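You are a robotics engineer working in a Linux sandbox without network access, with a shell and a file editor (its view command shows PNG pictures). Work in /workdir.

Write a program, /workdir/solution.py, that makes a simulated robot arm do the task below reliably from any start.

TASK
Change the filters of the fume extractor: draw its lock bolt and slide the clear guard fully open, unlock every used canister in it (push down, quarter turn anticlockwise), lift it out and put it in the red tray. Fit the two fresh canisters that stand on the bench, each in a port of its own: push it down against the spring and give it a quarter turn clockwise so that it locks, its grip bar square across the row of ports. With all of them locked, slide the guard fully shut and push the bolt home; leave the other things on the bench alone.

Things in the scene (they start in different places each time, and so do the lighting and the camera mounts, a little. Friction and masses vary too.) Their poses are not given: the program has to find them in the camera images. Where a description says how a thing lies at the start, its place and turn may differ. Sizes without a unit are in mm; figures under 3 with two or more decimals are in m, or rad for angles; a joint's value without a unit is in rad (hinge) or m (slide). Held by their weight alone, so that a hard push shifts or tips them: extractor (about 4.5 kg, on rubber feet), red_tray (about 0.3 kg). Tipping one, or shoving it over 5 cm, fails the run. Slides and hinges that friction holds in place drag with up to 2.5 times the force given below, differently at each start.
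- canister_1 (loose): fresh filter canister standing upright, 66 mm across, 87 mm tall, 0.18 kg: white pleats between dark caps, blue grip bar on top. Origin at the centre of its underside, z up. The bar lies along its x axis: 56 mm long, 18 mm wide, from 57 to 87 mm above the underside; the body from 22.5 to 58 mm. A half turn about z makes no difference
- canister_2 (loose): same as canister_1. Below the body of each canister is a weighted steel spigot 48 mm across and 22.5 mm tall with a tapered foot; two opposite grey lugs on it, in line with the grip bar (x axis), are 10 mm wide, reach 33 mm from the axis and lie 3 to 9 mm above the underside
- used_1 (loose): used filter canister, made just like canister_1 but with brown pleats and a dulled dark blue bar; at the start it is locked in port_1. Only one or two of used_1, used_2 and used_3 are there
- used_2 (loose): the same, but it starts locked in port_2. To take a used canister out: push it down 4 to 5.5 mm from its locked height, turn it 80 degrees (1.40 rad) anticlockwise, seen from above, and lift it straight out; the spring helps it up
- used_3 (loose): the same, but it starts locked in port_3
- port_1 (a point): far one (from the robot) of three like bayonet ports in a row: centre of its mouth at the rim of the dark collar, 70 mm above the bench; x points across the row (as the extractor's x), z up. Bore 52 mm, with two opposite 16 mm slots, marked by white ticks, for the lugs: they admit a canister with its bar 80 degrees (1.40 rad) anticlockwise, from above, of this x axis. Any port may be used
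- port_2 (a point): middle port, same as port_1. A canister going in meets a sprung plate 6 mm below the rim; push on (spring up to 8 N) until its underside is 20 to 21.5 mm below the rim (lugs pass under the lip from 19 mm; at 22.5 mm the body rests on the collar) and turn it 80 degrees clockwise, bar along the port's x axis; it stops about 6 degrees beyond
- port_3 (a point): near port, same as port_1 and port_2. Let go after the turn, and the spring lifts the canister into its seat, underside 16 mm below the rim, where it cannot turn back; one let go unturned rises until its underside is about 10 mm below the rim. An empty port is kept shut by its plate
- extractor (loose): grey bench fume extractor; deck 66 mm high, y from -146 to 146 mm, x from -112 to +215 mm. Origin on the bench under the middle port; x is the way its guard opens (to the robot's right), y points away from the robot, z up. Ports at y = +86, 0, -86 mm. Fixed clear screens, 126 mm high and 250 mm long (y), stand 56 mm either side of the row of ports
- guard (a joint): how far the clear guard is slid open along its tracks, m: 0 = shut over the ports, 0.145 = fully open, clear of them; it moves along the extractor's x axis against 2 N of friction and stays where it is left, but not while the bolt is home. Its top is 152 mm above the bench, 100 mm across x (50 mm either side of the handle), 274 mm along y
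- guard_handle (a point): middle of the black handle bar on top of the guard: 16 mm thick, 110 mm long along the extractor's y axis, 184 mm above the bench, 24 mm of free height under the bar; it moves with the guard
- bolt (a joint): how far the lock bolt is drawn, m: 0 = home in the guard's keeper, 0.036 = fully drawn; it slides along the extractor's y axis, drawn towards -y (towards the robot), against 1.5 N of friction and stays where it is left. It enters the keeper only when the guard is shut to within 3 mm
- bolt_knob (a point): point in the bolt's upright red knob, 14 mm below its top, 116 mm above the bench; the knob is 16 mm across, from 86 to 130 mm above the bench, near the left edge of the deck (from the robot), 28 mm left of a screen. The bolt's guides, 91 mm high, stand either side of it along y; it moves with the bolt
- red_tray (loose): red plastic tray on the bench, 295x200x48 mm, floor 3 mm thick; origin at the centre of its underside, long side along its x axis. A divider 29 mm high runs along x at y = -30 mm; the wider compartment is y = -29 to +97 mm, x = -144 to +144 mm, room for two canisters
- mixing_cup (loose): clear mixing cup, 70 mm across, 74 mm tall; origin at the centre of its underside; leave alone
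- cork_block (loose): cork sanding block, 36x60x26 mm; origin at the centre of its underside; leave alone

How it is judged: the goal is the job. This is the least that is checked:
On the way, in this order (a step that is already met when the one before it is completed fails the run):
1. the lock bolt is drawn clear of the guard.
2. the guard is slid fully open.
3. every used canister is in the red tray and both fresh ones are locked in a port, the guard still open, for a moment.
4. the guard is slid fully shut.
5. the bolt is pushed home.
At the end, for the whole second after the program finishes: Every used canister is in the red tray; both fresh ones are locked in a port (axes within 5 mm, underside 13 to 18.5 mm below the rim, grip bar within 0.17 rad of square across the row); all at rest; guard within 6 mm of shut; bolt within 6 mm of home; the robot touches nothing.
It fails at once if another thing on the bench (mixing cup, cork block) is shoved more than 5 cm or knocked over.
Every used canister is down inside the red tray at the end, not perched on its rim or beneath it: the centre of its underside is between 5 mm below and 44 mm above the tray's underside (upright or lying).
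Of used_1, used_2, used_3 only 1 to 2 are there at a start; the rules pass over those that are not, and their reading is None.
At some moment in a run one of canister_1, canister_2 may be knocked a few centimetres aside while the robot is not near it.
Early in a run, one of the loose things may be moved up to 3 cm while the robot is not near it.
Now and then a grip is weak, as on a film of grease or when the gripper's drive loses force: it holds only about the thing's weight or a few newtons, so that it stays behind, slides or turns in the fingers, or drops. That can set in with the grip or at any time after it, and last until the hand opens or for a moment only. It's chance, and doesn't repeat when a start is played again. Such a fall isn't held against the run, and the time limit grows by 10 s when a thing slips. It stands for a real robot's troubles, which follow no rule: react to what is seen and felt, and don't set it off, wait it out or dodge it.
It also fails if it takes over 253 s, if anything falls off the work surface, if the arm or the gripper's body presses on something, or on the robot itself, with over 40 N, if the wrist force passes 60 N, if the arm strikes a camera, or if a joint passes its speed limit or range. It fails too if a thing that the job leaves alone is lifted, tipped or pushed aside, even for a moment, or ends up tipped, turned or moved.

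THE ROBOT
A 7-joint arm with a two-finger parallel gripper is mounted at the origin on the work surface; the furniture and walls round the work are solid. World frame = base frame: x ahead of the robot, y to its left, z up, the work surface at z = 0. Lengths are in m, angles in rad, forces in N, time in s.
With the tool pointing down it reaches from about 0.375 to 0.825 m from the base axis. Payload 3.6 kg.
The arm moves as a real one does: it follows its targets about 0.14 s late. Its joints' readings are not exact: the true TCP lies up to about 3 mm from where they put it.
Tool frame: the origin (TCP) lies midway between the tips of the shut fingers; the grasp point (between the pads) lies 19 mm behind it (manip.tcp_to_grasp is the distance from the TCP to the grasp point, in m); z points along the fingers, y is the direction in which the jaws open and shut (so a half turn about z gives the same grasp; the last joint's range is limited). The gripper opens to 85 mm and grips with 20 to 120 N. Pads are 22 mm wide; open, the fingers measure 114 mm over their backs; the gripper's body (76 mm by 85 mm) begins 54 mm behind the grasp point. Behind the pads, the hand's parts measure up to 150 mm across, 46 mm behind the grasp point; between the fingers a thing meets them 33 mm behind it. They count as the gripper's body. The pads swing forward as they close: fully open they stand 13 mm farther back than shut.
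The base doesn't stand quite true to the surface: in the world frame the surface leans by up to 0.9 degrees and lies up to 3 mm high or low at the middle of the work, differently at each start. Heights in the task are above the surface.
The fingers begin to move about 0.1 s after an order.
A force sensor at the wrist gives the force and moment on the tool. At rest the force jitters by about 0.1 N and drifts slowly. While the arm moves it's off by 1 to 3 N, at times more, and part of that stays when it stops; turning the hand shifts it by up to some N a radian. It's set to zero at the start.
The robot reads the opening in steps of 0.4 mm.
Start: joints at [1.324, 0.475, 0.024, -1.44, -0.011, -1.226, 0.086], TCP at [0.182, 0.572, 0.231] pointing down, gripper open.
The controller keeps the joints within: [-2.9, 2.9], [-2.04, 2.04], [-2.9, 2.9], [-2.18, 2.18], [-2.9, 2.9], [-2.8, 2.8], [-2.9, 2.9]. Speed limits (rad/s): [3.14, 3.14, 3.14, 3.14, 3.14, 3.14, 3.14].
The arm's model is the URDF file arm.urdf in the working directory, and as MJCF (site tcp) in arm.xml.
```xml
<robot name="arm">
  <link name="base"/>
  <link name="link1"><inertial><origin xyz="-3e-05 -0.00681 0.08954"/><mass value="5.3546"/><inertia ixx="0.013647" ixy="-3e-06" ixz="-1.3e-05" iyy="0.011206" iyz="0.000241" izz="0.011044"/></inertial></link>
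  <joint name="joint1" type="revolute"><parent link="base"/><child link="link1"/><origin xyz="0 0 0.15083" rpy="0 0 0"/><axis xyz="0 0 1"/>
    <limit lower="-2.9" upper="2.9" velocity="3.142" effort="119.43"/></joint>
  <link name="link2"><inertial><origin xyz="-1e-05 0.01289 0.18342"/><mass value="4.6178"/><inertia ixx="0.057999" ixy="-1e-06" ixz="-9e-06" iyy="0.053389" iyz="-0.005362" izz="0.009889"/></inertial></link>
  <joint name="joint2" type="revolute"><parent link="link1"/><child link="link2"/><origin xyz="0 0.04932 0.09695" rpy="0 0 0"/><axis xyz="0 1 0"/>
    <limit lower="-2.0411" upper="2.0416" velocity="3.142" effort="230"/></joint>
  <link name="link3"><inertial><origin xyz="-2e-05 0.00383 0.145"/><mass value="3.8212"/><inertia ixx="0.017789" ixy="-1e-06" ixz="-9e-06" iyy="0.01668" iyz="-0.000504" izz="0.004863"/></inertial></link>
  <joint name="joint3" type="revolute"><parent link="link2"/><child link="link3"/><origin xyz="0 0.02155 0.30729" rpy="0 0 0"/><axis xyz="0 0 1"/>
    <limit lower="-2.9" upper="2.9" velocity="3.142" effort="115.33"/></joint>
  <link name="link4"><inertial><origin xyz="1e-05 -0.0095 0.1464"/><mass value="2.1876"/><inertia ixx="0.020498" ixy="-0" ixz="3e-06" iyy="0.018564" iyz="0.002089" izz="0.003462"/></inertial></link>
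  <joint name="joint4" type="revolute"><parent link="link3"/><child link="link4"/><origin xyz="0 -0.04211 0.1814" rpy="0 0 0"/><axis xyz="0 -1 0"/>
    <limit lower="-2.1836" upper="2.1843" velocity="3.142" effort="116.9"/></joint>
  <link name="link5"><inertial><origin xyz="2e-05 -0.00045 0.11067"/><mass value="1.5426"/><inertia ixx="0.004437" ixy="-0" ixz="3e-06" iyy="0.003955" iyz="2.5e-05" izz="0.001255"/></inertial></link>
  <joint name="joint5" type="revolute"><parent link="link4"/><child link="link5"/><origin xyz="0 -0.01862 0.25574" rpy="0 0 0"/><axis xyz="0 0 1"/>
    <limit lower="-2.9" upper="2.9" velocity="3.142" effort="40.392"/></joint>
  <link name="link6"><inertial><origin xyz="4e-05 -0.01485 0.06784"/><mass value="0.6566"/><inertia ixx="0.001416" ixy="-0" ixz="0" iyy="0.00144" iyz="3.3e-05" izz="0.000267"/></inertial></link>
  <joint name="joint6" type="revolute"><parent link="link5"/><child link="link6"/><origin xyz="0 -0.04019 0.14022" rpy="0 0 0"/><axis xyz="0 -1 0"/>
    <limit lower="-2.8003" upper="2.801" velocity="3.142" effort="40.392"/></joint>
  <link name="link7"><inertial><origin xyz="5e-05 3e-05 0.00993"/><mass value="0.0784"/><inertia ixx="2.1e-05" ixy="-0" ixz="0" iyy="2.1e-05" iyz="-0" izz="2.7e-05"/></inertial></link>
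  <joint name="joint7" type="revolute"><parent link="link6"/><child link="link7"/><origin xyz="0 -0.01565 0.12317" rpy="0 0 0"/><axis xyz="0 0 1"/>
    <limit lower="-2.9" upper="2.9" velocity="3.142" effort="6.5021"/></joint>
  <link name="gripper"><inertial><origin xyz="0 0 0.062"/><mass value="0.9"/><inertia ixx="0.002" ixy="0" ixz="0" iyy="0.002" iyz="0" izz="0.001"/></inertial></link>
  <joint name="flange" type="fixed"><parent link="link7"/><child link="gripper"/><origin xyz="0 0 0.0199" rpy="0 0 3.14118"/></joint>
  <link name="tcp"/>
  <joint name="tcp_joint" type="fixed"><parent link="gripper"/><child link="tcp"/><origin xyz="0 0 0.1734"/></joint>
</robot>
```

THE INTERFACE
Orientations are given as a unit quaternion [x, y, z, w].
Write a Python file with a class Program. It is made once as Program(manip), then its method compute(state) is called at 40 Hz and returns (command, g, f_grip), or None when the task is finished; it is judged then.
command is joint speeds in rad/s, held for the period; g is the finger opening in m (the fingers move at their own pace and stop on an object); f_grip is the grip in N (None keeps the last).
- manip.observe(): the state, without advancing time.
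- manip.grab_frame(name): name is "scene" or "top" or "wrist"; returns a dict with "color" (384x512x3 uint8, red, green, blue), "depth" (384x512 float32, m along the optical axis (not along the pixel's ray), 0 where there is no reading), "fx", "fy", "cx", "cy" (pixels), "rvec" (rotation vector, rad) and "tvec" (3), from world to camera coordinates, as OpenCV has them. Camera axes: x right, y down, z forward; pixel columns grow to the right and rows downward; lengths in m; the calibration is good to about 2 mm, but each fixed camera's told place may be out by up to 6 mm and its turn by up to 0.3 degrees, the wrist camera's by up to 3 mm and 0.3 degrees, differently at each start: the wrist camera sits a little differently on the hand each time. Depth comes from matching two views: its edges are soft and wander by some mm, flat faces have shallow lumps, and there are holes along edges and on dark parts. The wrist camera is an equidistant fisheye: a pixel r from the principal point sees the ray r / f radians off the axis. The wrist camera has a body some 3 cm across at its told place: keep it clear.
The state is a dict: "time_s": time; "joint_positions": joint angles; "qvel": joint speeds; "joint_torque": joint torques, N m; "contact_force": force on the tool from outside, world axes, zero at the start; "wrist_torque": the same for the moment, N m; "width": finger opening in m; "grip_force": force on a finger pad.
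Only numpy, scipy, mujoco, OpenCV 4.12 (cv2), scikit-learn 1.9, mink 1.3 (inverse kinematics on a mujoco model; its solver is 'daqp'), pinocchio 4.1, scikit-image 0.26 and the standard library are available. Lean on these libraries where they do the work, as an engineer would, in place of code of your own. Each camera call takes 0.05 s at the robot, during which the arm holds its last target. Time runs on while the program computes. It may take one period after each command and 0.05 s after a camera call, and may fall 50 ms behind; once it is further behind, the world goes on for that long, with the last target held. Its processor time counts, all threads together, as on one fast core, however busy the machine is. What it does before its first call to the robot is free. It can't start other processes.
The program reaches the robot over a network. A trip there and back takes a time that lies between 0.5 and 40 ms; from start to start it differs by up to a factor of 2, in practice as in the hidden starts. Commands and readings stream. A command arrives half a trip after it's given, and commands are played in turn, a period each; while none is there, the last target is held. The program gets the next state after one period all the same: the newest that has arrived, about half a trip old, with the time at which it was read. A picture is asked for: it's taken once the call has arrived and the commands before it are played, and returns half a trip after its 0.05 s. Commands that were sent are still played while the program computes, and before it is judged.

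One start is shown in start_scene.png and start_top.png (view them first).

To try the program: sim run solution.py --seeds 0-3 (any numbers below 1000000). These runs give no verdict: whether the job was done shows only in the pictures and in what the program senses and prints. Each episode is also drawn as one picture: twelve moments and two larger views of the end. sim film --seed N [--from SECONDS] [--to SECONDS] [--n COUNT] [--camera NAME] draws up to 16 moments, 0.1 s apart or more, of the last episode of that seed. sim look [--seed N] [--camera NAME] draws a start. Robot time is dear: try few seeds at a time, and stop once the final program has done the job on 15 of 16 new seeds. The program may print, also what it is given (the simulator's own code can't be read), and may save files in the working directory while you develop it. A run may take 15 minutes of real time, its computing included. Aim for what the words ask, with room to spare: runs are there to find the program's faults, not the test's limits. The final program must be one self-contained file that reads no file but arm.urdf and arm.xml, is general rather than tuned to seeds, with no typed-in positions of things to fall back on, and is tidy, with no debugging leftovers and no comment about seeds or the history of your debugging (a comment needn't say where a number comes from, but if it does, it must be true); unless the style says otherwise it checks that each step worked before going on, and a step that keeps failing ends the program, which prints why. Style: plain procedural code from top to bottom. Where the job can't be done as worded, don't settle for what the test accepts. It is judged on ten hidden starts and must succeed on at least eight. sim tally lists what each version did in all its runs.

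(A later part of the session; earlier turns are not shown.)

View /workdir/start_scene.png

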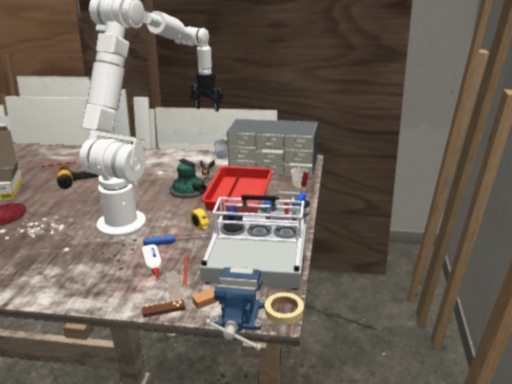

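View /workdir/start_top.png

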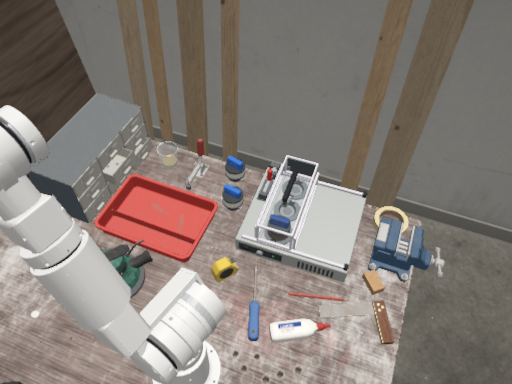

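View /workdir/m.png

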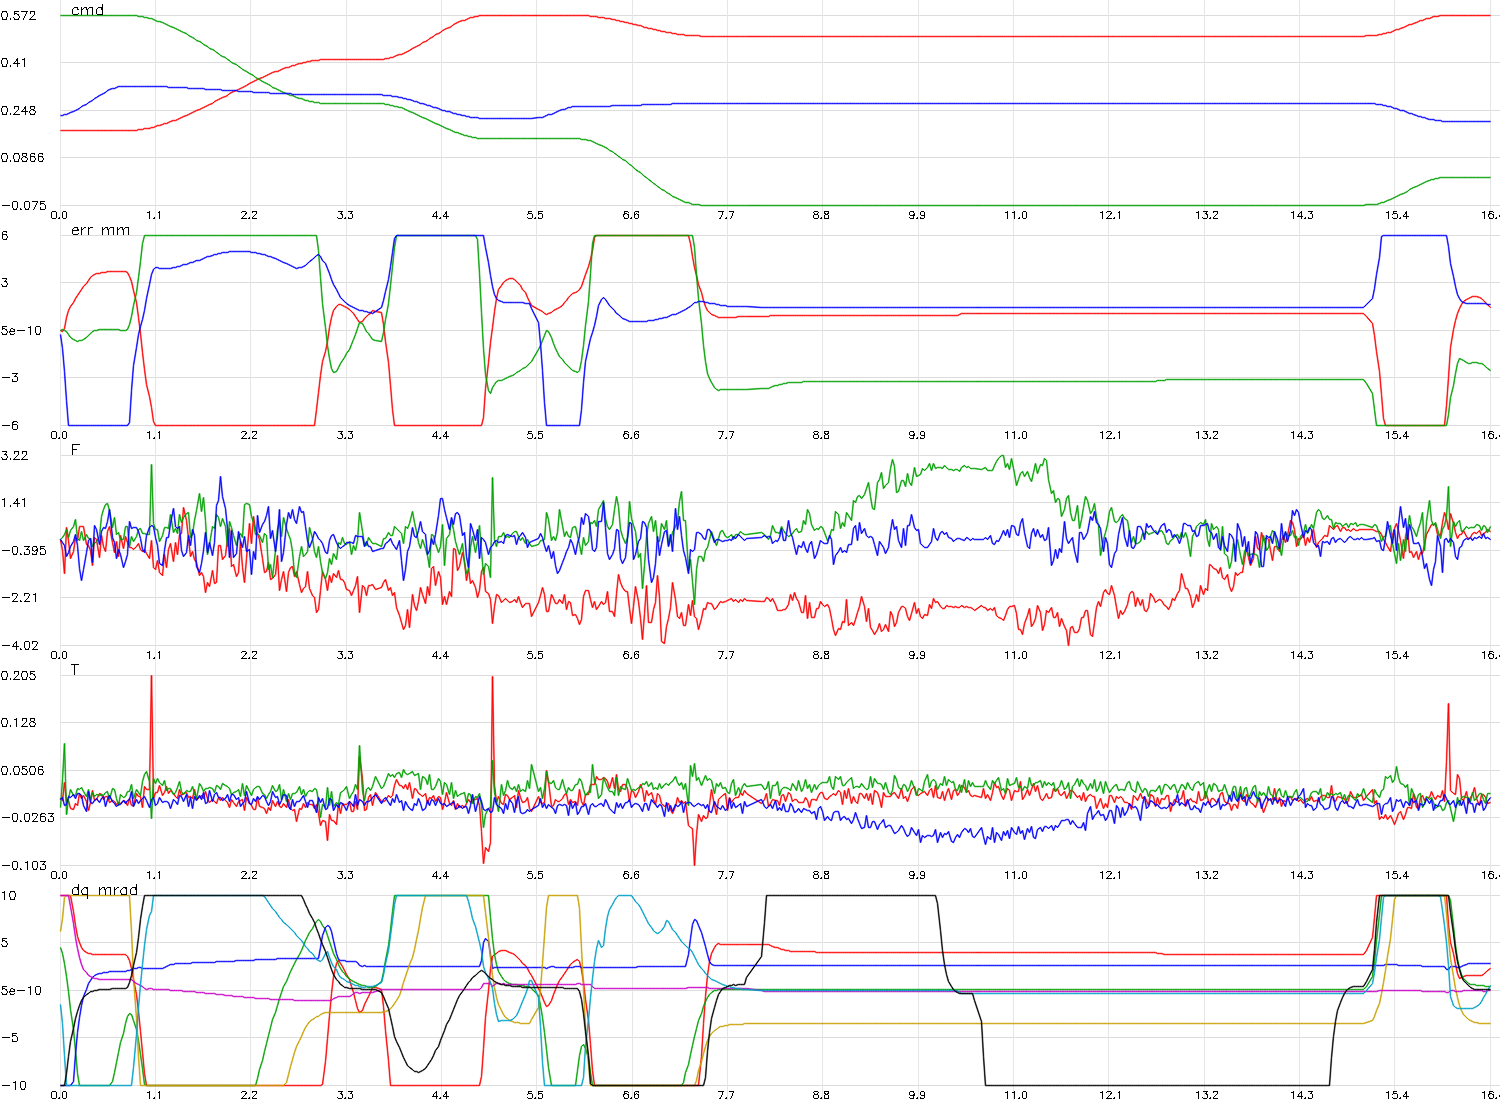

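```bash
cd /workdir; python - <<'E'
import sys;sys.path.insert(0,'dev')
from v import *
np.set_printoptions(precision=4,suppress=True,linewidth=200)
fr,L=pickle.load(open('data/p1.pkl','rb'))
def plane(P,z):
    k=abs(P[:,2]-z)<.012
    for t in(.005,.003,.002,.002):
        A=np.c_[P[k,0]-.5,P[k,1],np.ones(k.sum())];c=np.linalg.lstsq(A,P[k,2],rcond=None)[0]
        r=P[:,2]-(c[0]*(P[:,0]-.5)+c[1]*P[:,1]+c[2]);k=abs(r)<t
    return c,k.sum(),r[k].std()
ims=[]
for k,f in fr.items():
    P=cloud(f,'wrist' in k);ok=(f['depth']>0)&(np.hypot(P[...,0]-.45,P[...,1])<.5)
    c=plane(P[ok],0);print(k,c)
    if k[0] in 'cde': print('   deck',plane(P[ok&(P[...,1]<-.14)&(P[...,1]>-.27)&(abs(P[...,0]-.5)<.11)],.066),'guard',plane(P[ok&(abs(P[...,1]+.075)<.035)],.152))
    c=c[0]
    if 'wrist' in k: ims.append(cm(P[...,2]-(c[0]*(P[...,0]-.5)+c[1]*P[...,1]+c[2]),-.004,.004,f['depth']>0))
a=cv2.resize(fr['b_wrist']['color'][60:250,160:416,::-1],None,fx=3,fy=3,interpolation=cv2.INTER_CUBIC)
b=cv2.resize(fr['e_wrist']['color'][60:250,130:386,::-1],None,fx=3,fy=3,interpolation=cv2.INTER_CUBIC)
cv2.imwrite('m.png',np.vstack([np.hstack(ims[:3]),np.hstack(ims[3:]),np.hstack([a,b])]))
E
```

View /workdir/m.png

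```text
a_wrist (array([-0.0217,  0.0068,  0.0003]), np.int64(40340), np.float64(0.0010934030718698637))
b_wrist (array([-0.0222,  0.0061,  0.0012]), np.int64(38187), np.float64(0.000999062430184322))
c_wrist (array([-0.0166,  0.0053,  0.0023]), np.int64(24703), np.float64(0.0010656215106947774))
   deck (array([-0.0145,  0.0044,  0.0686]), np.int64(14995), np.float64(0.0007540064540350108)) guard (array([-0.0137,  0.0026,  0.1542]), np.int64(17079), np.float64(0.0007186917595848389))
c_top (array([-0.0076,  0.0017,  0.0011]), np.int64(10888), np.float64(0.001134668462874338))
   deck (array([-0.0034,  0.0008,  0.0664]), np.int64(1181), np.float64(0.001133645739128163)) guard (array([ 0.0046, -0.0136,  0.1497]), np.int64(642), np.float64(0.0011099001821795376))
c_scene (array([-0.0058,  0.0023,  0.0054]), np.int64(4103), np.float64(0.001141344360968379))
   deck (array([-0.0134,  0.0347,  0.0759]), np.int64(745), np.float64(0.001113547060788507)) guard (array([-0.0024, -0.0553,  0.1503]), np.int64(317), np.float64(0.0010976275760286203))
d_wrist (array([-0.0111,  0.0037,  0.002 ]), np.int64(38945), np.float64(0.0008520206547951773))
   deck (array([-0.011 ,  0.0044,  0.0684]), np.int64(18713), np.float64(0.0007996701115082132)) guard (array([-0.0116,  0.0043,  0.1544]), np.int64(16075), np.float64(0.000711001176005089))
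e_wrist (array([-0.0132,  0.    ,  0.0017]), np.int64(35116), np.float64(0.000867675413444782))
   deck (array([-0.012 ,  0.0022,  0.0684]), np.int64(7157), np.float64(0.0007333412769883707)) guard (array([-0.0133, -0.0002,  0.1541]), np.int64(16402), np.float64(0.000717055138205595))
f_wrist (array([-0.0198,  0.012 ,  0.0007]), np.int64(34671), np.float64(0.0009766653013266787))
```

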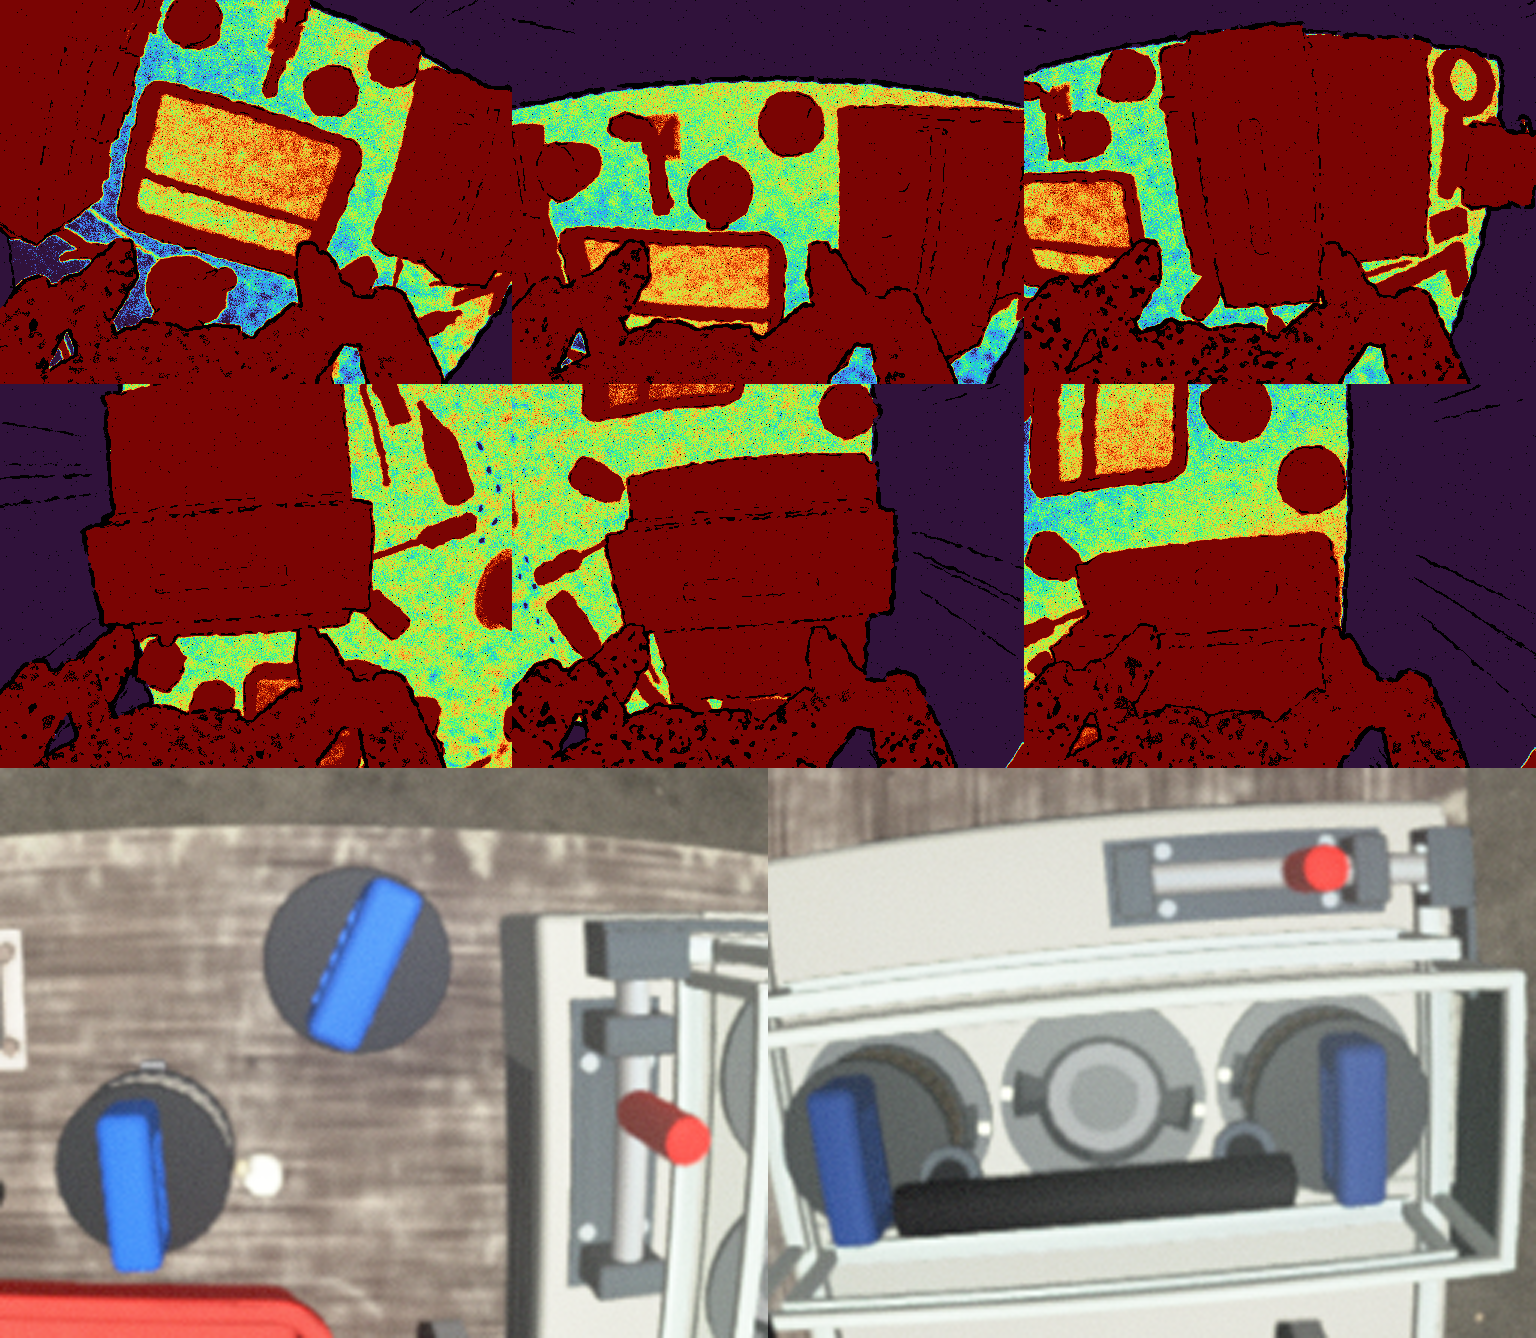

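```bash
cd /workdir; cat > dev/a_base.py <<'E'
"""Change the filter canisters of the fume extractor.

The job is one generator, job(), that reads from top to bottom; every `yield` is one control
period.  Lengths are in m and all poses are in the bench frame: the base frame levelled to the
measured bench, with z = 0 on its surface.
"""
from types import SimpleNamespace

import cv2
import mink
import mujoco
import numpy as np
from scipy import ndimage
from scipy.spatial.transform import Rotation

DT = 0.025
UP = np.array([0.0, 0.0, 1.0])
LEVEL = np.diag([1.0, 1.0, 0.0])
TRIES = 4

# Sizes of the things.
GUARD_TOP, GUARD_SIZE, GUARD_TRAVEL, HANDLE_HEIGHT = 0.152, (0.100, 0.274), 0.145, 0.184
KNOB_TOP, KNOB_X, BOLT_TRAVEL = 0.130, -0.084, 0.036
RIM, PORT_Y = 0.070, (0.086, 0.0, -0.086)
CANISTER_TOP, BODY_TOP, BODY_RADIUS = 0.087, 0.058, 0.033
QUARTER_TURN = np.radians(80)

# How the hand works.
TRAVEL_HEIGHT = 0.225
JAWS_AJAR, JAWS_WIDE = 0.042, 0.085

robot = SimpleNamespace()


class Failure(Exception):
    """A step that cannot be completed."""


def report(text):
    print(f"[{robot.state['time_s']:6.1f} s] {text}")


# ---------------------------------------------------------------- geometry

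def heading(yaw):
    return np.array([np.cos(yaw), np.sin(yaw), 0.0])


def at_height(point, z):
    return np.array([point[0], point[1], z])


def gap(a, b):
    """Level distance between two points."""
    return np.hypot(a[0] - b[0], a[1] - b[1])


def nearest_half_turn(yaw, wanted):
    """The angle that equals yaw up to half turns and lies nearest to the wanted one."""
    return wanted + (yaw - wanted + np.pi / 2) % np.pi - np.pi / 2


def pointing_down(yaw):
    """Tool orientation with the fingers down and the tool's x (the camera side) along yaw."""
    return np.column_stack([heading(yaw), heading(yaw - np.pi / 2), -UP])


# ---------------------------------------------------------------- motion

def tool_pose():
    """Position and orientation of the TCP from the joint readings."""
    robot.data.qpos[:] = robot.state["joint_positions"]
    mujoco.mj_kinematics(robot.model, robot.data)
    site = robot.data.site("tcp")
    return (robot.tilt.T @ (site.xpos - robot.origin), robot.tilt.T @ site.xmat.reshape(3, 3))


def force():
    """Force on the tool since the last settle()."""
    return robot.tilt.T @ (robot.state["contact_force"] - robot.tare)


def tick(position, rotation):
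    """Send the tool's target to the given pose for one period."""
    robot.position, robot.rotation = position, rotation
    robot.tool_task.set_target(mink.SE3.from_rotation_and_translation(
        mink.SO3.from_matrix(robot.tilt @ rotation), robot.tilt @ position + robot.origin))
    before = robot.joints.q
    for _ in range(2):
        speeds = mink.solve_ik(robot.joints, [robot.tool_task, robot.elbow_task], DT, "daqp",
                               damping=1e-6, limits=robot.limits)
        robot.joints.integrate_inplace(speeds, DT)
    yield (robot.joints.q - before) / DT, robot.opening, robot.grip


def pause(seconds):
    for _ in range(round(seconds / DT)):
        yield from tick(robot.position, robot.rotation)


def give_way(soft):
    """One period's shift that eases the force along the directions in the projector soft."""
    push = soft @ force()
    size = np.linalg.norm(push)
    return push / max(size, 1e-9) * np.clip(size - 2.5, 0.0, 25.0) * 2.5e-4 * DT


def move(position, rotation=None, speed=0.3, turn_rate=1.4, soft=None, stop=None):
    """Smooth straight move; it yields to forces along soft.  False if stop() cut it short."""
    start, start_rotation = robot.position, robot.rotation
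    rotation = start_rotation if rotation is None else rotation
    turn = Rotation.from_matrix(rotation @ start_rotation.T).as_rotvec()
    length, angle = np.linalg.norm(position - start), np.linalg.norm(turn)
    seconds = max(1.6 * length / speed, 1.6 * angle / turn_rate, np.sqrt(7 * length),
                  np.sqrt(angle), 0.2)
    shift = np.zeros(3)
    for u in np.linspace(0, 1, int(seconds / DT) + 2)[1:]:
        if stop is not None and stop():
            return False
        if soft is not None:
            shift = shift + give_way(soft)
        s = u ** 3 * (10 - 15 * u + 6 * u * u)
        yield from tick(start + s * (position - start) + shift,
                        Rotation.from_rotvec(s * turn).as_matrix() @ start_rotation)
    return True


def relax(seconds, soft):
    """Stay in place, yielding to forces along soft."""
    for _ in range(round(seconds / DT)):
        yield from tick(robot.position + give_way(soft), robot.rotation)


def feel(direction, reach, limit, speed, soft):
    """Creep along direction until the force against it passes limit.  False if it never did."""
    for _ in range(round(reach / speed / DT)):
        if -force() @ direction > limit:
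            return True
        yield from tick(robot.position + direction * speed * DT + give_way(soft), robot.rotation)
    return False


def come_to_rest():
    yield from pause(0.3)
    for _ in range(30):
        before = tool_pose()[0]
        yield from pause(0.1)
        if np.linalg.norm(tool_pose()[0] - before) < 1e-4:
            return


def settle():
    """In free air: take out the arm's standing error and zero the force."""
    yield from come_to_rest()
    goal = robot.position, robot.rotation
    robot.joints.update(robot.state["joint_positions"])
    robot.position, robot.rotation = tool_pose()
    yield from move(*goal)
    yield from pause(0.25)
    readings = []
    for _ in range(6):
        yield from pause(DT)
        readings.append(robot.state["contact_force"])
    robot.tare = np.mean(readings, axis=0)


def turn_hand_towards(position, yaw, **options):
    """Move with the hand down; long turns are split so that they pass the outward heading."""
    yaw_now = np.arctan2(robot.rotation[1, 0], robot.rotation[0, 0])
    if abs(yaw - yaw_now) > 3.0:
        halfway = pointing_down((yaw + yaw_now) / 2)
        if not (yield from move((robot.position + position) / 2, halfway, **options)):
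            return False
    return (yield from move(position, pointing_down(yaw), **options))


def rise(height=TRAVEL_HEIGHT):
    if robot.position[2] < height - 0.001:
        yield from move(at_height(robot.position, height))


def travel(point, yaw):
    """Go over a point at a height that clears the extractor."""
    yield from rise()
    yield from turn_hand_towards(at_height(point, max(point[2], TRAVEL_HEIGHT)), yaw)


def set_jaws(opening, grip=None, soft=np.zeros((3, 3))):
    """Work the fingers and wait until they have stopped."""
    robot.opening, robot.grip = opening, grip or robot.grip
    yield from relax(0.25, soft)
    for _ in range(20):
        before = robot.state["width"]
        yield from relax(0.15, soft)
        if abs(robot.state["width"] - before) < 5e-4:
            return


# ---------------------------------------------------------------- seeing

def look(camera="wrist"):
    """A picture with every pixel's ray and point in the bench frame."""
    frame = robot.manip.grab_frame(camera)
    to_camera = Rotation.from_rotvec(np.ravel(frame["rvec"])).as_matrix()
    eye = robot.tilt.T @ (-to_camera.T @ np.ravel(frame["tvec"]) - robot.origin)
    rows, columns = np.indices(frame["depth"].shape, dtype=np.float32)
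    x, y = (columns - frame["cx"]) / frame["fx"], (rows - frame["cy"]) / frame["fy"]
    if camera == "wrist":
        eye = eye + robot.rotation @ robot.eye_error
        angle = np.hypot(x, y) + 1e-9
        x, y = x * np.tan(angle) / angle, y * np.tan(angle) / angle
    axes = to_camera @ robot.tilt
    rays = np.dstack([x, y, np.ones_like(x)]) @ axes
    points = eye + rays * frame["depth"][..., None]
    points[frame["depth"] <= 0] = np.nan
    return SimpleNamespace(frame=frame, eye=eye, axes=axes, rays=rays, points=points,
                           height=points[..., 2], colour=frame["color"].astype(np.float32))


def look_down_on(point, yaw, height=TRAVEL_HEIGHT):
    """Put the wrist camera straight above a point and take a picture."""
    yield from travel(at_height(point - pointing_down(yaw) @ robot.eye_on_tool, height), yaw)
    yield from come_to_rest()
    return look()


def plan_view(view, centre, half_size, step=0.0005):
    """The wrist picture resampled on the level plane through centre: colours and their places."""
    offsets = np.arange(-half_size, half_size + step / 2, step)
    places = centre + np.dstack([*np.meshgrid(offsets, offsets), np.zeros((len(offsets),) * 2)])
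    seen = (places - view.eye) @ view.axes.T
    aside = np.hypot(seen[..., 0], seen[..., 1]) + 1e-12
    scale = np.arctan2(aside, seen[..., 2]) / aside
    columns = view.frame["cx"] + view.frame["fx"] * scale * seen[..., 0]
    rows = view.frame["cy"] + view.frame["fy"] * scale * seen[..., 1]
    return cv2.remap(view.colour, columns.astype(np.float32), rows.astype(np.float32),
                     cv2.INTER_LINEAR), places


def redness(colour):
    return (colour[..., 0] - colour[..., 1:].max(-1)) / (colour.max(-1) + 20)


def blueness(colour):
    return (colour[..., 2] - colour[..., 0]) / (colour.max(-1) + 20)


def patches(mask, least):
    """The connected parts of a mask that have enough pixels, largest first."""
    labels, _ = ndimage.label(mask)
    sizes = np.bincount(labels.ravel())
    return [labels == k for k in np.argsort(-sizes) if k and sizes[k] >= least]


def bounding_box(points):
    """Centre, (width, length) and direction of the long side of the smallest level rectangle."""
    (x, y), size, degrees = cv2.minAreaRect(points[:, :2].astype(np.float32))
    return np.array([x, y, 0.0]), np.sort(size), np.radians(degrees + 90 * (size[0] < size[1]))


def fit_plane(points):
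    """Coefficients of z = a x + b y + c, with outliers left out."""
    rows, keep = np.c_[points[:, :2], np.ones(len(points))], np.ones(len(points), bool)
    for tolerance in (0.004, 0.002, 0.002, 0.002):
        plane = np.linalg.lstsq(rows[keep], points[keep, 2], rcond=None)[0]
        keep = abs(rows @ plane - points[:, 2]) < tolerance
    return plane


def find_guard(view, tolerance=0.005):
    """The guard's top: its centre, the yaw of the extractor's x axis and its points."""
    flat = ndimage.binary_opening(abs(view.height - GUARD_TOP) < tolerance)
    joined = ndimage.binary_opening(ndimage.binary_closing(flat, iterations=2), iterations=3)
    for patch in patches(joined, 300):
        points = view.points[patch & flat]
        centre, size, yaw = bounding_box(points)
        if np.all(abs(size - GUARD_SIZE) < 0.04):
            yaw = nearest_half_turn(yaw, np.arctan2(centre[1], centre[0])) - np.pi / 2
            return SimpleNamespace(centre=centre, yaw=yaw, points=points, size=size)
    raise Failure("the guard is not to be seen")


def find_knob(view, near):
    """Top of the bolt's knob."""
    red = (redness(view.colour) > 0.35) & (abs(view.height - KNOB_TOP) < 0.015)
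    tops = [np.median(view.points[patch], axis=0) for patch in patches(red, 30)]
    tops = [top for top in tops if gap(top, near) < 0.06]
    if not tops:
        raise Failure("the bolt's knob is not to be seen")
    colour, places = plan_view(view, at_height(tops[0], KNOB_TOP), 0.02)
    return places[patches(redness(colour) > 0.3, 1)[0]].mean(axis=0)


def measure_knob(near, yaw):
    """Top of the bolt's knob, seen from straight above."""
    for _ in range(TRIES):
        view = yield from look_down_on(near, yaw)
        near = find_knob(view, near)
        if gap(near, view.eye) < 0.008:
            break
    return near


# ---------------------------------------------------------------- survey

def survey():
    """Find the extractor, the lean of the bench and the wrist camera's sideways error."""
    yield from come_to_rest()
    robot.joints.update(robot.state["joint_positions"])
    robot.position, robot.rotation = tool_pose()
    view = look()
    robot.eye_on_tool = robot.rotation.T @ (view.eye - robot.position)
    guard = find_guard(look("top"), tolerance=0.018)
    report(f"top {guard.centre} {guard.yaw} {guard.size}")
    yield from rise(robot.position[2] + 0.08)
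    yield from turn_hand_towards(at_height(guard.centre, robot.position[2]), guard.yaw + np.pi)

    # Errors that turn with the hand change sign between two views half a turn apart.
    for _ in range(TRIES):
        planes, knobs, yaws = [], [], (guard.yaw + np.pi, guard.yaw)
        for yaw in yaws:
            guard = find_guard((yield from look_down_on(guard.centre, yaw, 0.26)), tolerance=0.010)
            planes.append(fit_plane(guard.points))
            near = guard.centre + KNOB_X * heading(guard.yaw) + 0.06 * heading(guard.yaw + np.pi / 2)
            knobs.append((yield from measure_knob(knobs[0] if knobs else near, yaw)))
            report(f"{guard.centre} {guard.yaw} {guard.size} {planes[-1]} {knobs[-1]}")
        if gap(*knobs) < 0.014:
            break
    else:
        raise Failure("two views of the bolt's knob keep disagreeing")
    robot.eye_error = pointing_down(yaws[1]).T @ (knobs[0] - knobs[1]) / 2

    a, b, c = np.mean(planes, axis=0)
    robot.tilt = Rotation.align_vectors([[-a, -b, 1.0]], [UP])[0].as_matrix()
    robot.origin = (c - GUARD_TOP) * UP
    robot.position = robot.tilt.T @ (robot.position - robot.origin)
    robot.rotation = robot.tilt.T @ robot.rotation
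    report(f"eye error {robot.eye_error} plane {a, b, c}")
    return find_guard((yield from look_down_on(guard.centre, guard.yaw, 0.26))), knobs[1]


# ---------------------------------------------------------------- bolt and guard

def slide(grip_point, yaw, direction, distance):
    """Grip a knob or handle, slide it along direction against its stop and let go."""
    robot.opening = JAWS_AJAR
    yield from travel(grip_point, yaw)
    yield from move(grip_point + 0.045 * UP)
    yield from settle()
    if (yield from move(grip_point, speed=0.06, stop=lambda: np.linalg.norm(force()) > 12)):
        yield from set_jaws(0.0, 30, soft=LEVEL)
        across = np.eye(3) - np.outer(direction, direction)
        yield from move(robot.position + direction * max(distance - 0.005, 0), speed=0.07,
                        soft=across, stop=lambda: np.linalg.norm(force()) > 18)
        yield from feel(direction, 0.015, 11, 0.006, across)
        yield from relax(0.5, np.eye(3))
        yield from set_jaws(JAWS_AJAR)
    yield from rise()
E
cat > dev/z_prog.py <<'E'


class Program:
    def __init__(self, manip):
        model = mujoco.MjModel.from_xml_path("arm.xml")
        robot.manip, robot.model, robot.data = manip, model, mujoco.MjData(model)
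        robot.joints = mink.Configuration(model)
        robot.tool_task = mink.FrameTask("tcp", "site", position_cost=1.0, orientation_cost=0.5)
        robot.elbow_task = mink.PostureTask(model, cost=[0, 0, 0.01, 0, 0, 0, 0])
        robot.elbow_task.set_target(np.zeros(7))
        robot.limits = [mink.ConfigurationLimit(model, min_distance_from_limits=0.03),
                        mink.VelocityLimit(model, {f"joint{k}": 1.3 for k in range(1, 8)})]
        robot.tilt, robot.origin = np.eye(3), np.zeros(3)
        robot.tare, robot.eye_error = np.zeros(3), np.zeros(3)
        robot.opening, robot.grip = JAWS_WIDE, 40
        robot.state = manip.observe()
        robot.joints.update(robot.state["joint_positions"])
        robot.position, robot.rotation = tool_pose()
        self.steps = job()

    def compute(self, state):
        robot.state = state
        try:
            return next(self.steps, None)
        except Failure as failure:
            report(f"giving up: {failure}")
            return None
E
cat > dev/harness.py <<'E'


import pickle,os,time,traceback
np.set_printoptions(precision=4,suppress=True,linewidth=200)
_look=look;_V=[];_L=[];_P=Program;_M=[];_rep=report
def look(camera='wrist'):
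    v=_look(camera)
    _V.append(dict(t=robot.state['time_s'],cam=camera,frame=v.frame,tilt=robot.tilt,origin=robot.origin,rotation=robot.rotation,position=robot.position,eye_error=robot.eye_error,state=robot.state,pose=tool_pose()))
    return v
class Program(_P):
    def compute(self,st):
        try: r=_P.compute(self,st)
        except Exception: traceback.print_exc();print(traceback.format_exc());r=None
        p,R=tool_pose()
        _L.append(np.r_[st['time_s'],robot.position,p,force(),st['wrist_torque'],st['width'],st['grip_force'],np.arctan2(R[1,0],R[0,0]),np.arctan2(robot.rotation[1,0],robot.rotation[0,0]),st['joint_positions']])
        if r is None:
            fn='data/r%d_%d.pkl'%(time.time()%100000,np.random.default_rng().integers(100))
            pickle.dump((_V,np.array(_L)),open(fn,'wb'));print(fn)
        return r
E
cat > dev/j1.py <<'E'
def job():
    guard,knob=yield from survey()
    ex,ey=heading(guard.yaw),heading(guard.yaw+np.pi/2)
    report(f'{guard.centre} {guard.yaw} {guard.size} {fit_plane(guard.points)}')
    knob=yield from measure_knob(knob,guard.yaw)
    report(f'knob {knob} {(knob-guard.centre)@ex} {(knob-guard.centre)@ey}')
    yield from slide(at_height(knob,.101),guard.yaw,-ey,BOLT_TRAVEL)
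    knob=yield from measure_knob(knob-.036*ey,guard.yaw)
    report(f'knob {knob} {(knob-guard.centre)@ex} {(knob-guard.centre)@ey}')
    yield from slide(at_height(guard.centre,.167),guard.yaw+np.pi/2,ex,GUARD_TRAVEL)
    robot.opening=JAWS_WIDE
    g=find_guard((yield from look_down_on(guard.centre+.145*ex,guard.yaw,.26)))
    report(f'{(g.centre-guard.centre)@ex} {(g.centre-guard.centre)@ey} {g.yaw} {g.size}')
    for y in PORT_Y: yield from look_down_on(guard.centre+y*ey,guard.yaw)
    yield from look_down_on(guard.centre,guard.yaw+np.pi/2)
    yield from look_down_on(guard.centre,guard.yaw+np.pi)
    look('top')
E
cat dev/a_base.py dev/j1.py dev/z_prog.py dev/harness.py > dev/t.py; time sim run dev/t.py --seeds 2
```

```text
seed 2: ran (54.61 s)
  peaks (forces smoothed over 0.04 s; joint_speed as a share of its limit): {'wrist_N': 19.68, 'joint_speed': 0.61}
  printed:
    [   0.8 s] top [ 0.5081 -0.0867  0.    ] -1.6465495445280365 [0.1071 0.2776]
    [   9.6 s] [ 0.5018 -0.091   0.    ] -1.6363569612460316 [0.1068 0.2829] [0.0061 0.0134 0.1494] [ 0.5869 -0.0121  0.13  ]
    [  15.1 s] [ 0.4965 -0.0868  0.    ] -1.64213295817625 [0.1066 0.2822] [0.0002 0.0144 0.1519] [ 0.5823 -0.0078  0.13  ]
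    [  15.1 s] eye error [ 0.002  -0.0025  0.    ] plane (np.float64(0.0031088979910355854), np.float64(0.01388435468271719), np.float64(0.15062873257132578))
    [  17.4 s] [ 0.4994 -0.0868  0.    ] -1.633795532909593 [0.1052 0.2781] [-0.0032  0.0005  0.1534]
    [  18.8 s] knob [ 0.585  -0.0082  0.13  ] -0.08385497989824005 0.08039240641868713
    [  30.3 s] knob [ 0.5615 -0.0067  0.13  ] -0.0838567224617894 0.05691170925914459
    [  44.1 s] 0.1453434817750102 0.00035364347581915865 -1.6423867574281341 [0.1037 0.2783]
    data/r19224_73.pkl
seed 2 drawn, picture: /workdir/pics/film_3_2.png
1 run

real	1m4.221s
user	0m0.027s
sys	0m0.011s
```

```bash
cd /workdir; cat >> dev/v.py <<'E'
import glob,os
def last(n=0): return pickle.load(open(sorted(glob.glob('data/r*.pkl'),key=os.path.getmtime)[-1-n],'rb'))
def pl(L,a,b,fn='m.png'):
    L=L[(L[:,0]>=a)&(L[:,0]<=b)]
    plot(L[:,0],[('cmd z / z mm',np.clip(L[:,[3,6]]*1e3,0,max(L[:,3].min()*1e3+50,0))),('xy mm',(L[:,[1,2,4,5]]-L[0,[1,2,1,2]])*1e3),('err mm',np.clip((L[:,4:7]-L[:,1:4])*1e3,-5,5)),('F',L[:,7:10]),('T',L[:,10:13]),('width mm, grip N',np.c_[L[:,13]*1e3,L[:,14]]),('yaw',np.degrees(L[:,15:17]))],fn,H=190)
def sheet(V,fn='m2.png',n=3,z=1):
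    ims=[]
    for v in V:
        im=v['frame']['color'][...,::-1].copy();cv2.putText(im,'%.1f'%v['t'],(5,20),0,.6,(0,255,255),2);ims.append(im)
    while len(ims)%n: ims.append(ims[0]*0)
    cv2.imwrite(fn,cv2.resize(np.vstack([np.hstack(ims[i:i+n]) for i in range(0,len(ims),n)]),None,fx=z,fy=z,interpolation=cv2.INTER_AREA))
E
python - <<'E'
import sys;sys.path.insert(0,'dev')
from v import *
V,L=last();pl(L,19,43);sheet(V[-9:])
E
```

View /workdir/m.png

View /workdir/m2.png

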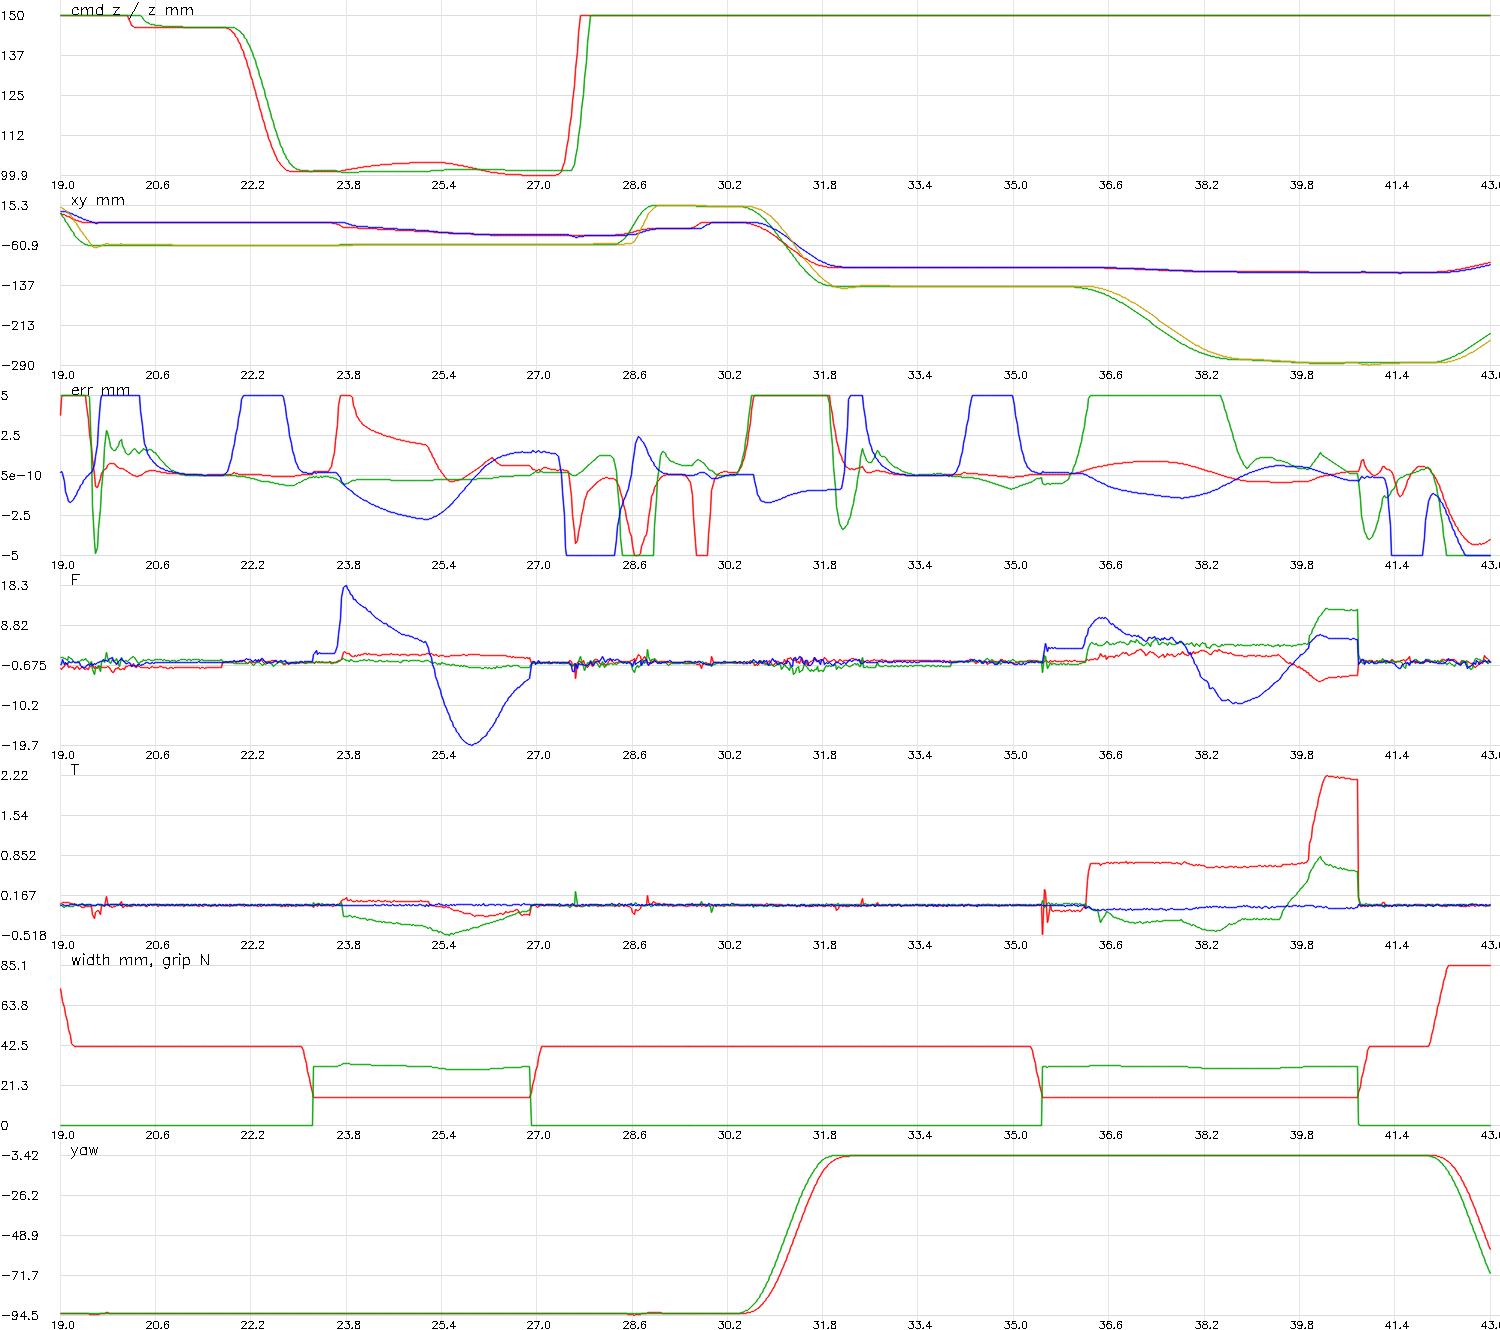

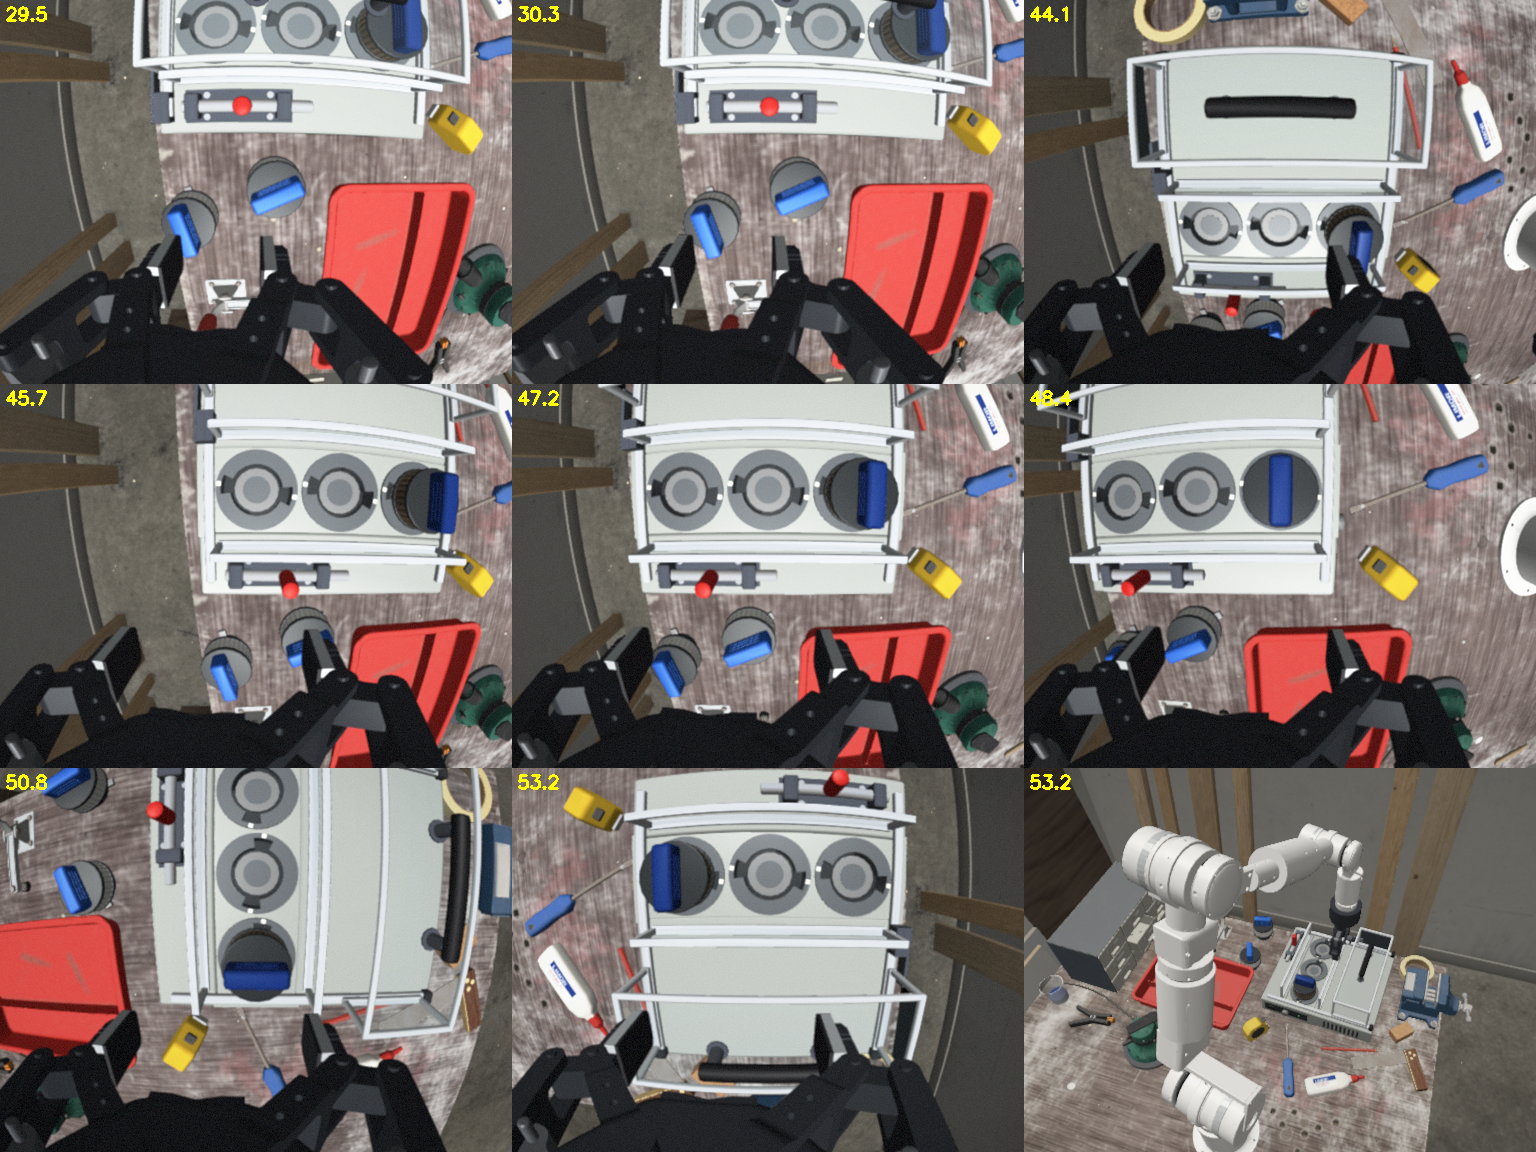

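```bash
cd /workdir; cat > dev/off.py <<'E'
import sys,types;sys.path.insert(0,'dev')
from v import *
np.set_printoptions(precision=4,suppress=True,linewidth=200)
def load(*files):
    m=types.ModuleType('s');exec(''.join(open(f).read() for f in files),m.__dict__);return m
def view(m,v):
    r=m.robot;r.manip=types.SimpleNamespace(grab_frame=lambda c:v['frame'])
    r.tilt,r.origin,r.rotation,r.position,r.eye_error,r.state=v['tilt'],v['origin'],v['rotation'],v['position'],v['eye_error'],v['state']
    return m.look(v['cam'])
E
python - <<'E'
exec(open('dev/off.py').read())
m=load('dev/a_base.py');V,L=last()
ims=[]
for v,z in zip(V[-6:-1],(.07,.07,.141,.07,.07)):
    w=view(m,v);c,p=m.plan_view(w,m.at_height(w.eye,z),.05,.0002);ims.append(c[...,::-1].astype(np.uint8));print(w.eye)
    r=np.hypot(*(w.points-w.eye)[...,:2].transpose(2,0,1))
    print([round(float(np.nanmedian(w.height[(r>a)&(r<a+.005)])),4) for a in np.arange(0,.05,.005)])
ims.append(cv2.resize(cm(w.height[40:170,190:320],.05,.15,np.ones((130,130),bool)),ims[0].shape[:2]))
cv2.imwrite('m.png',np.vstack([np.hstack(ims[:3]),np.hstack(ims[3:])]))
E
```

View /workdir/m.png

```text
[ 0.5877 -0.0942  0.3675]
[0.0643, 0.0643, 0.0641, 0.0635, 0.0563, 0.0654, 0.0692, 0.0691, 0.0671, 0.0657]
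[ 0.5018 -0.089   0.3674]
[0.0638, 0.0641, 0.064, 0.0635, 0.0565, 0.066, 0.0693, 0.0691, 0.0665, 0.0655]
[ 0.416  -0.0836  0.3673]
[0.1409, 0.1403, 0.1379, 0.1142, 0.1124, 0.1118, 0.1097, 0.0742, 0.0662, 0.0657]
[ 0.5016 -0.0844  0.3674]
[0.0643, 0.0643, 0.064, 0.0635, 0.0581, 0.0644, 0.0693, 0.0691, 0.0665, 0.0658]
[ 0.4971 -0.0846  0.3673]
[0.0647, 0.0647, 0.0643, 0.0639, 0.0595, 0.0674, 0.0696, 0.0693, 0.0671, 0.0662]
/workdir/dev/v.py:11: RuntimeWarning: invalid value encountered in cast
  im=cv2.applyColorMap((np.clip((a-lo)/(hi-lo),0,1)*255).astype(np.uint8),cv2.COLORMAP_TURBO);im[~valid]=0;return im
```

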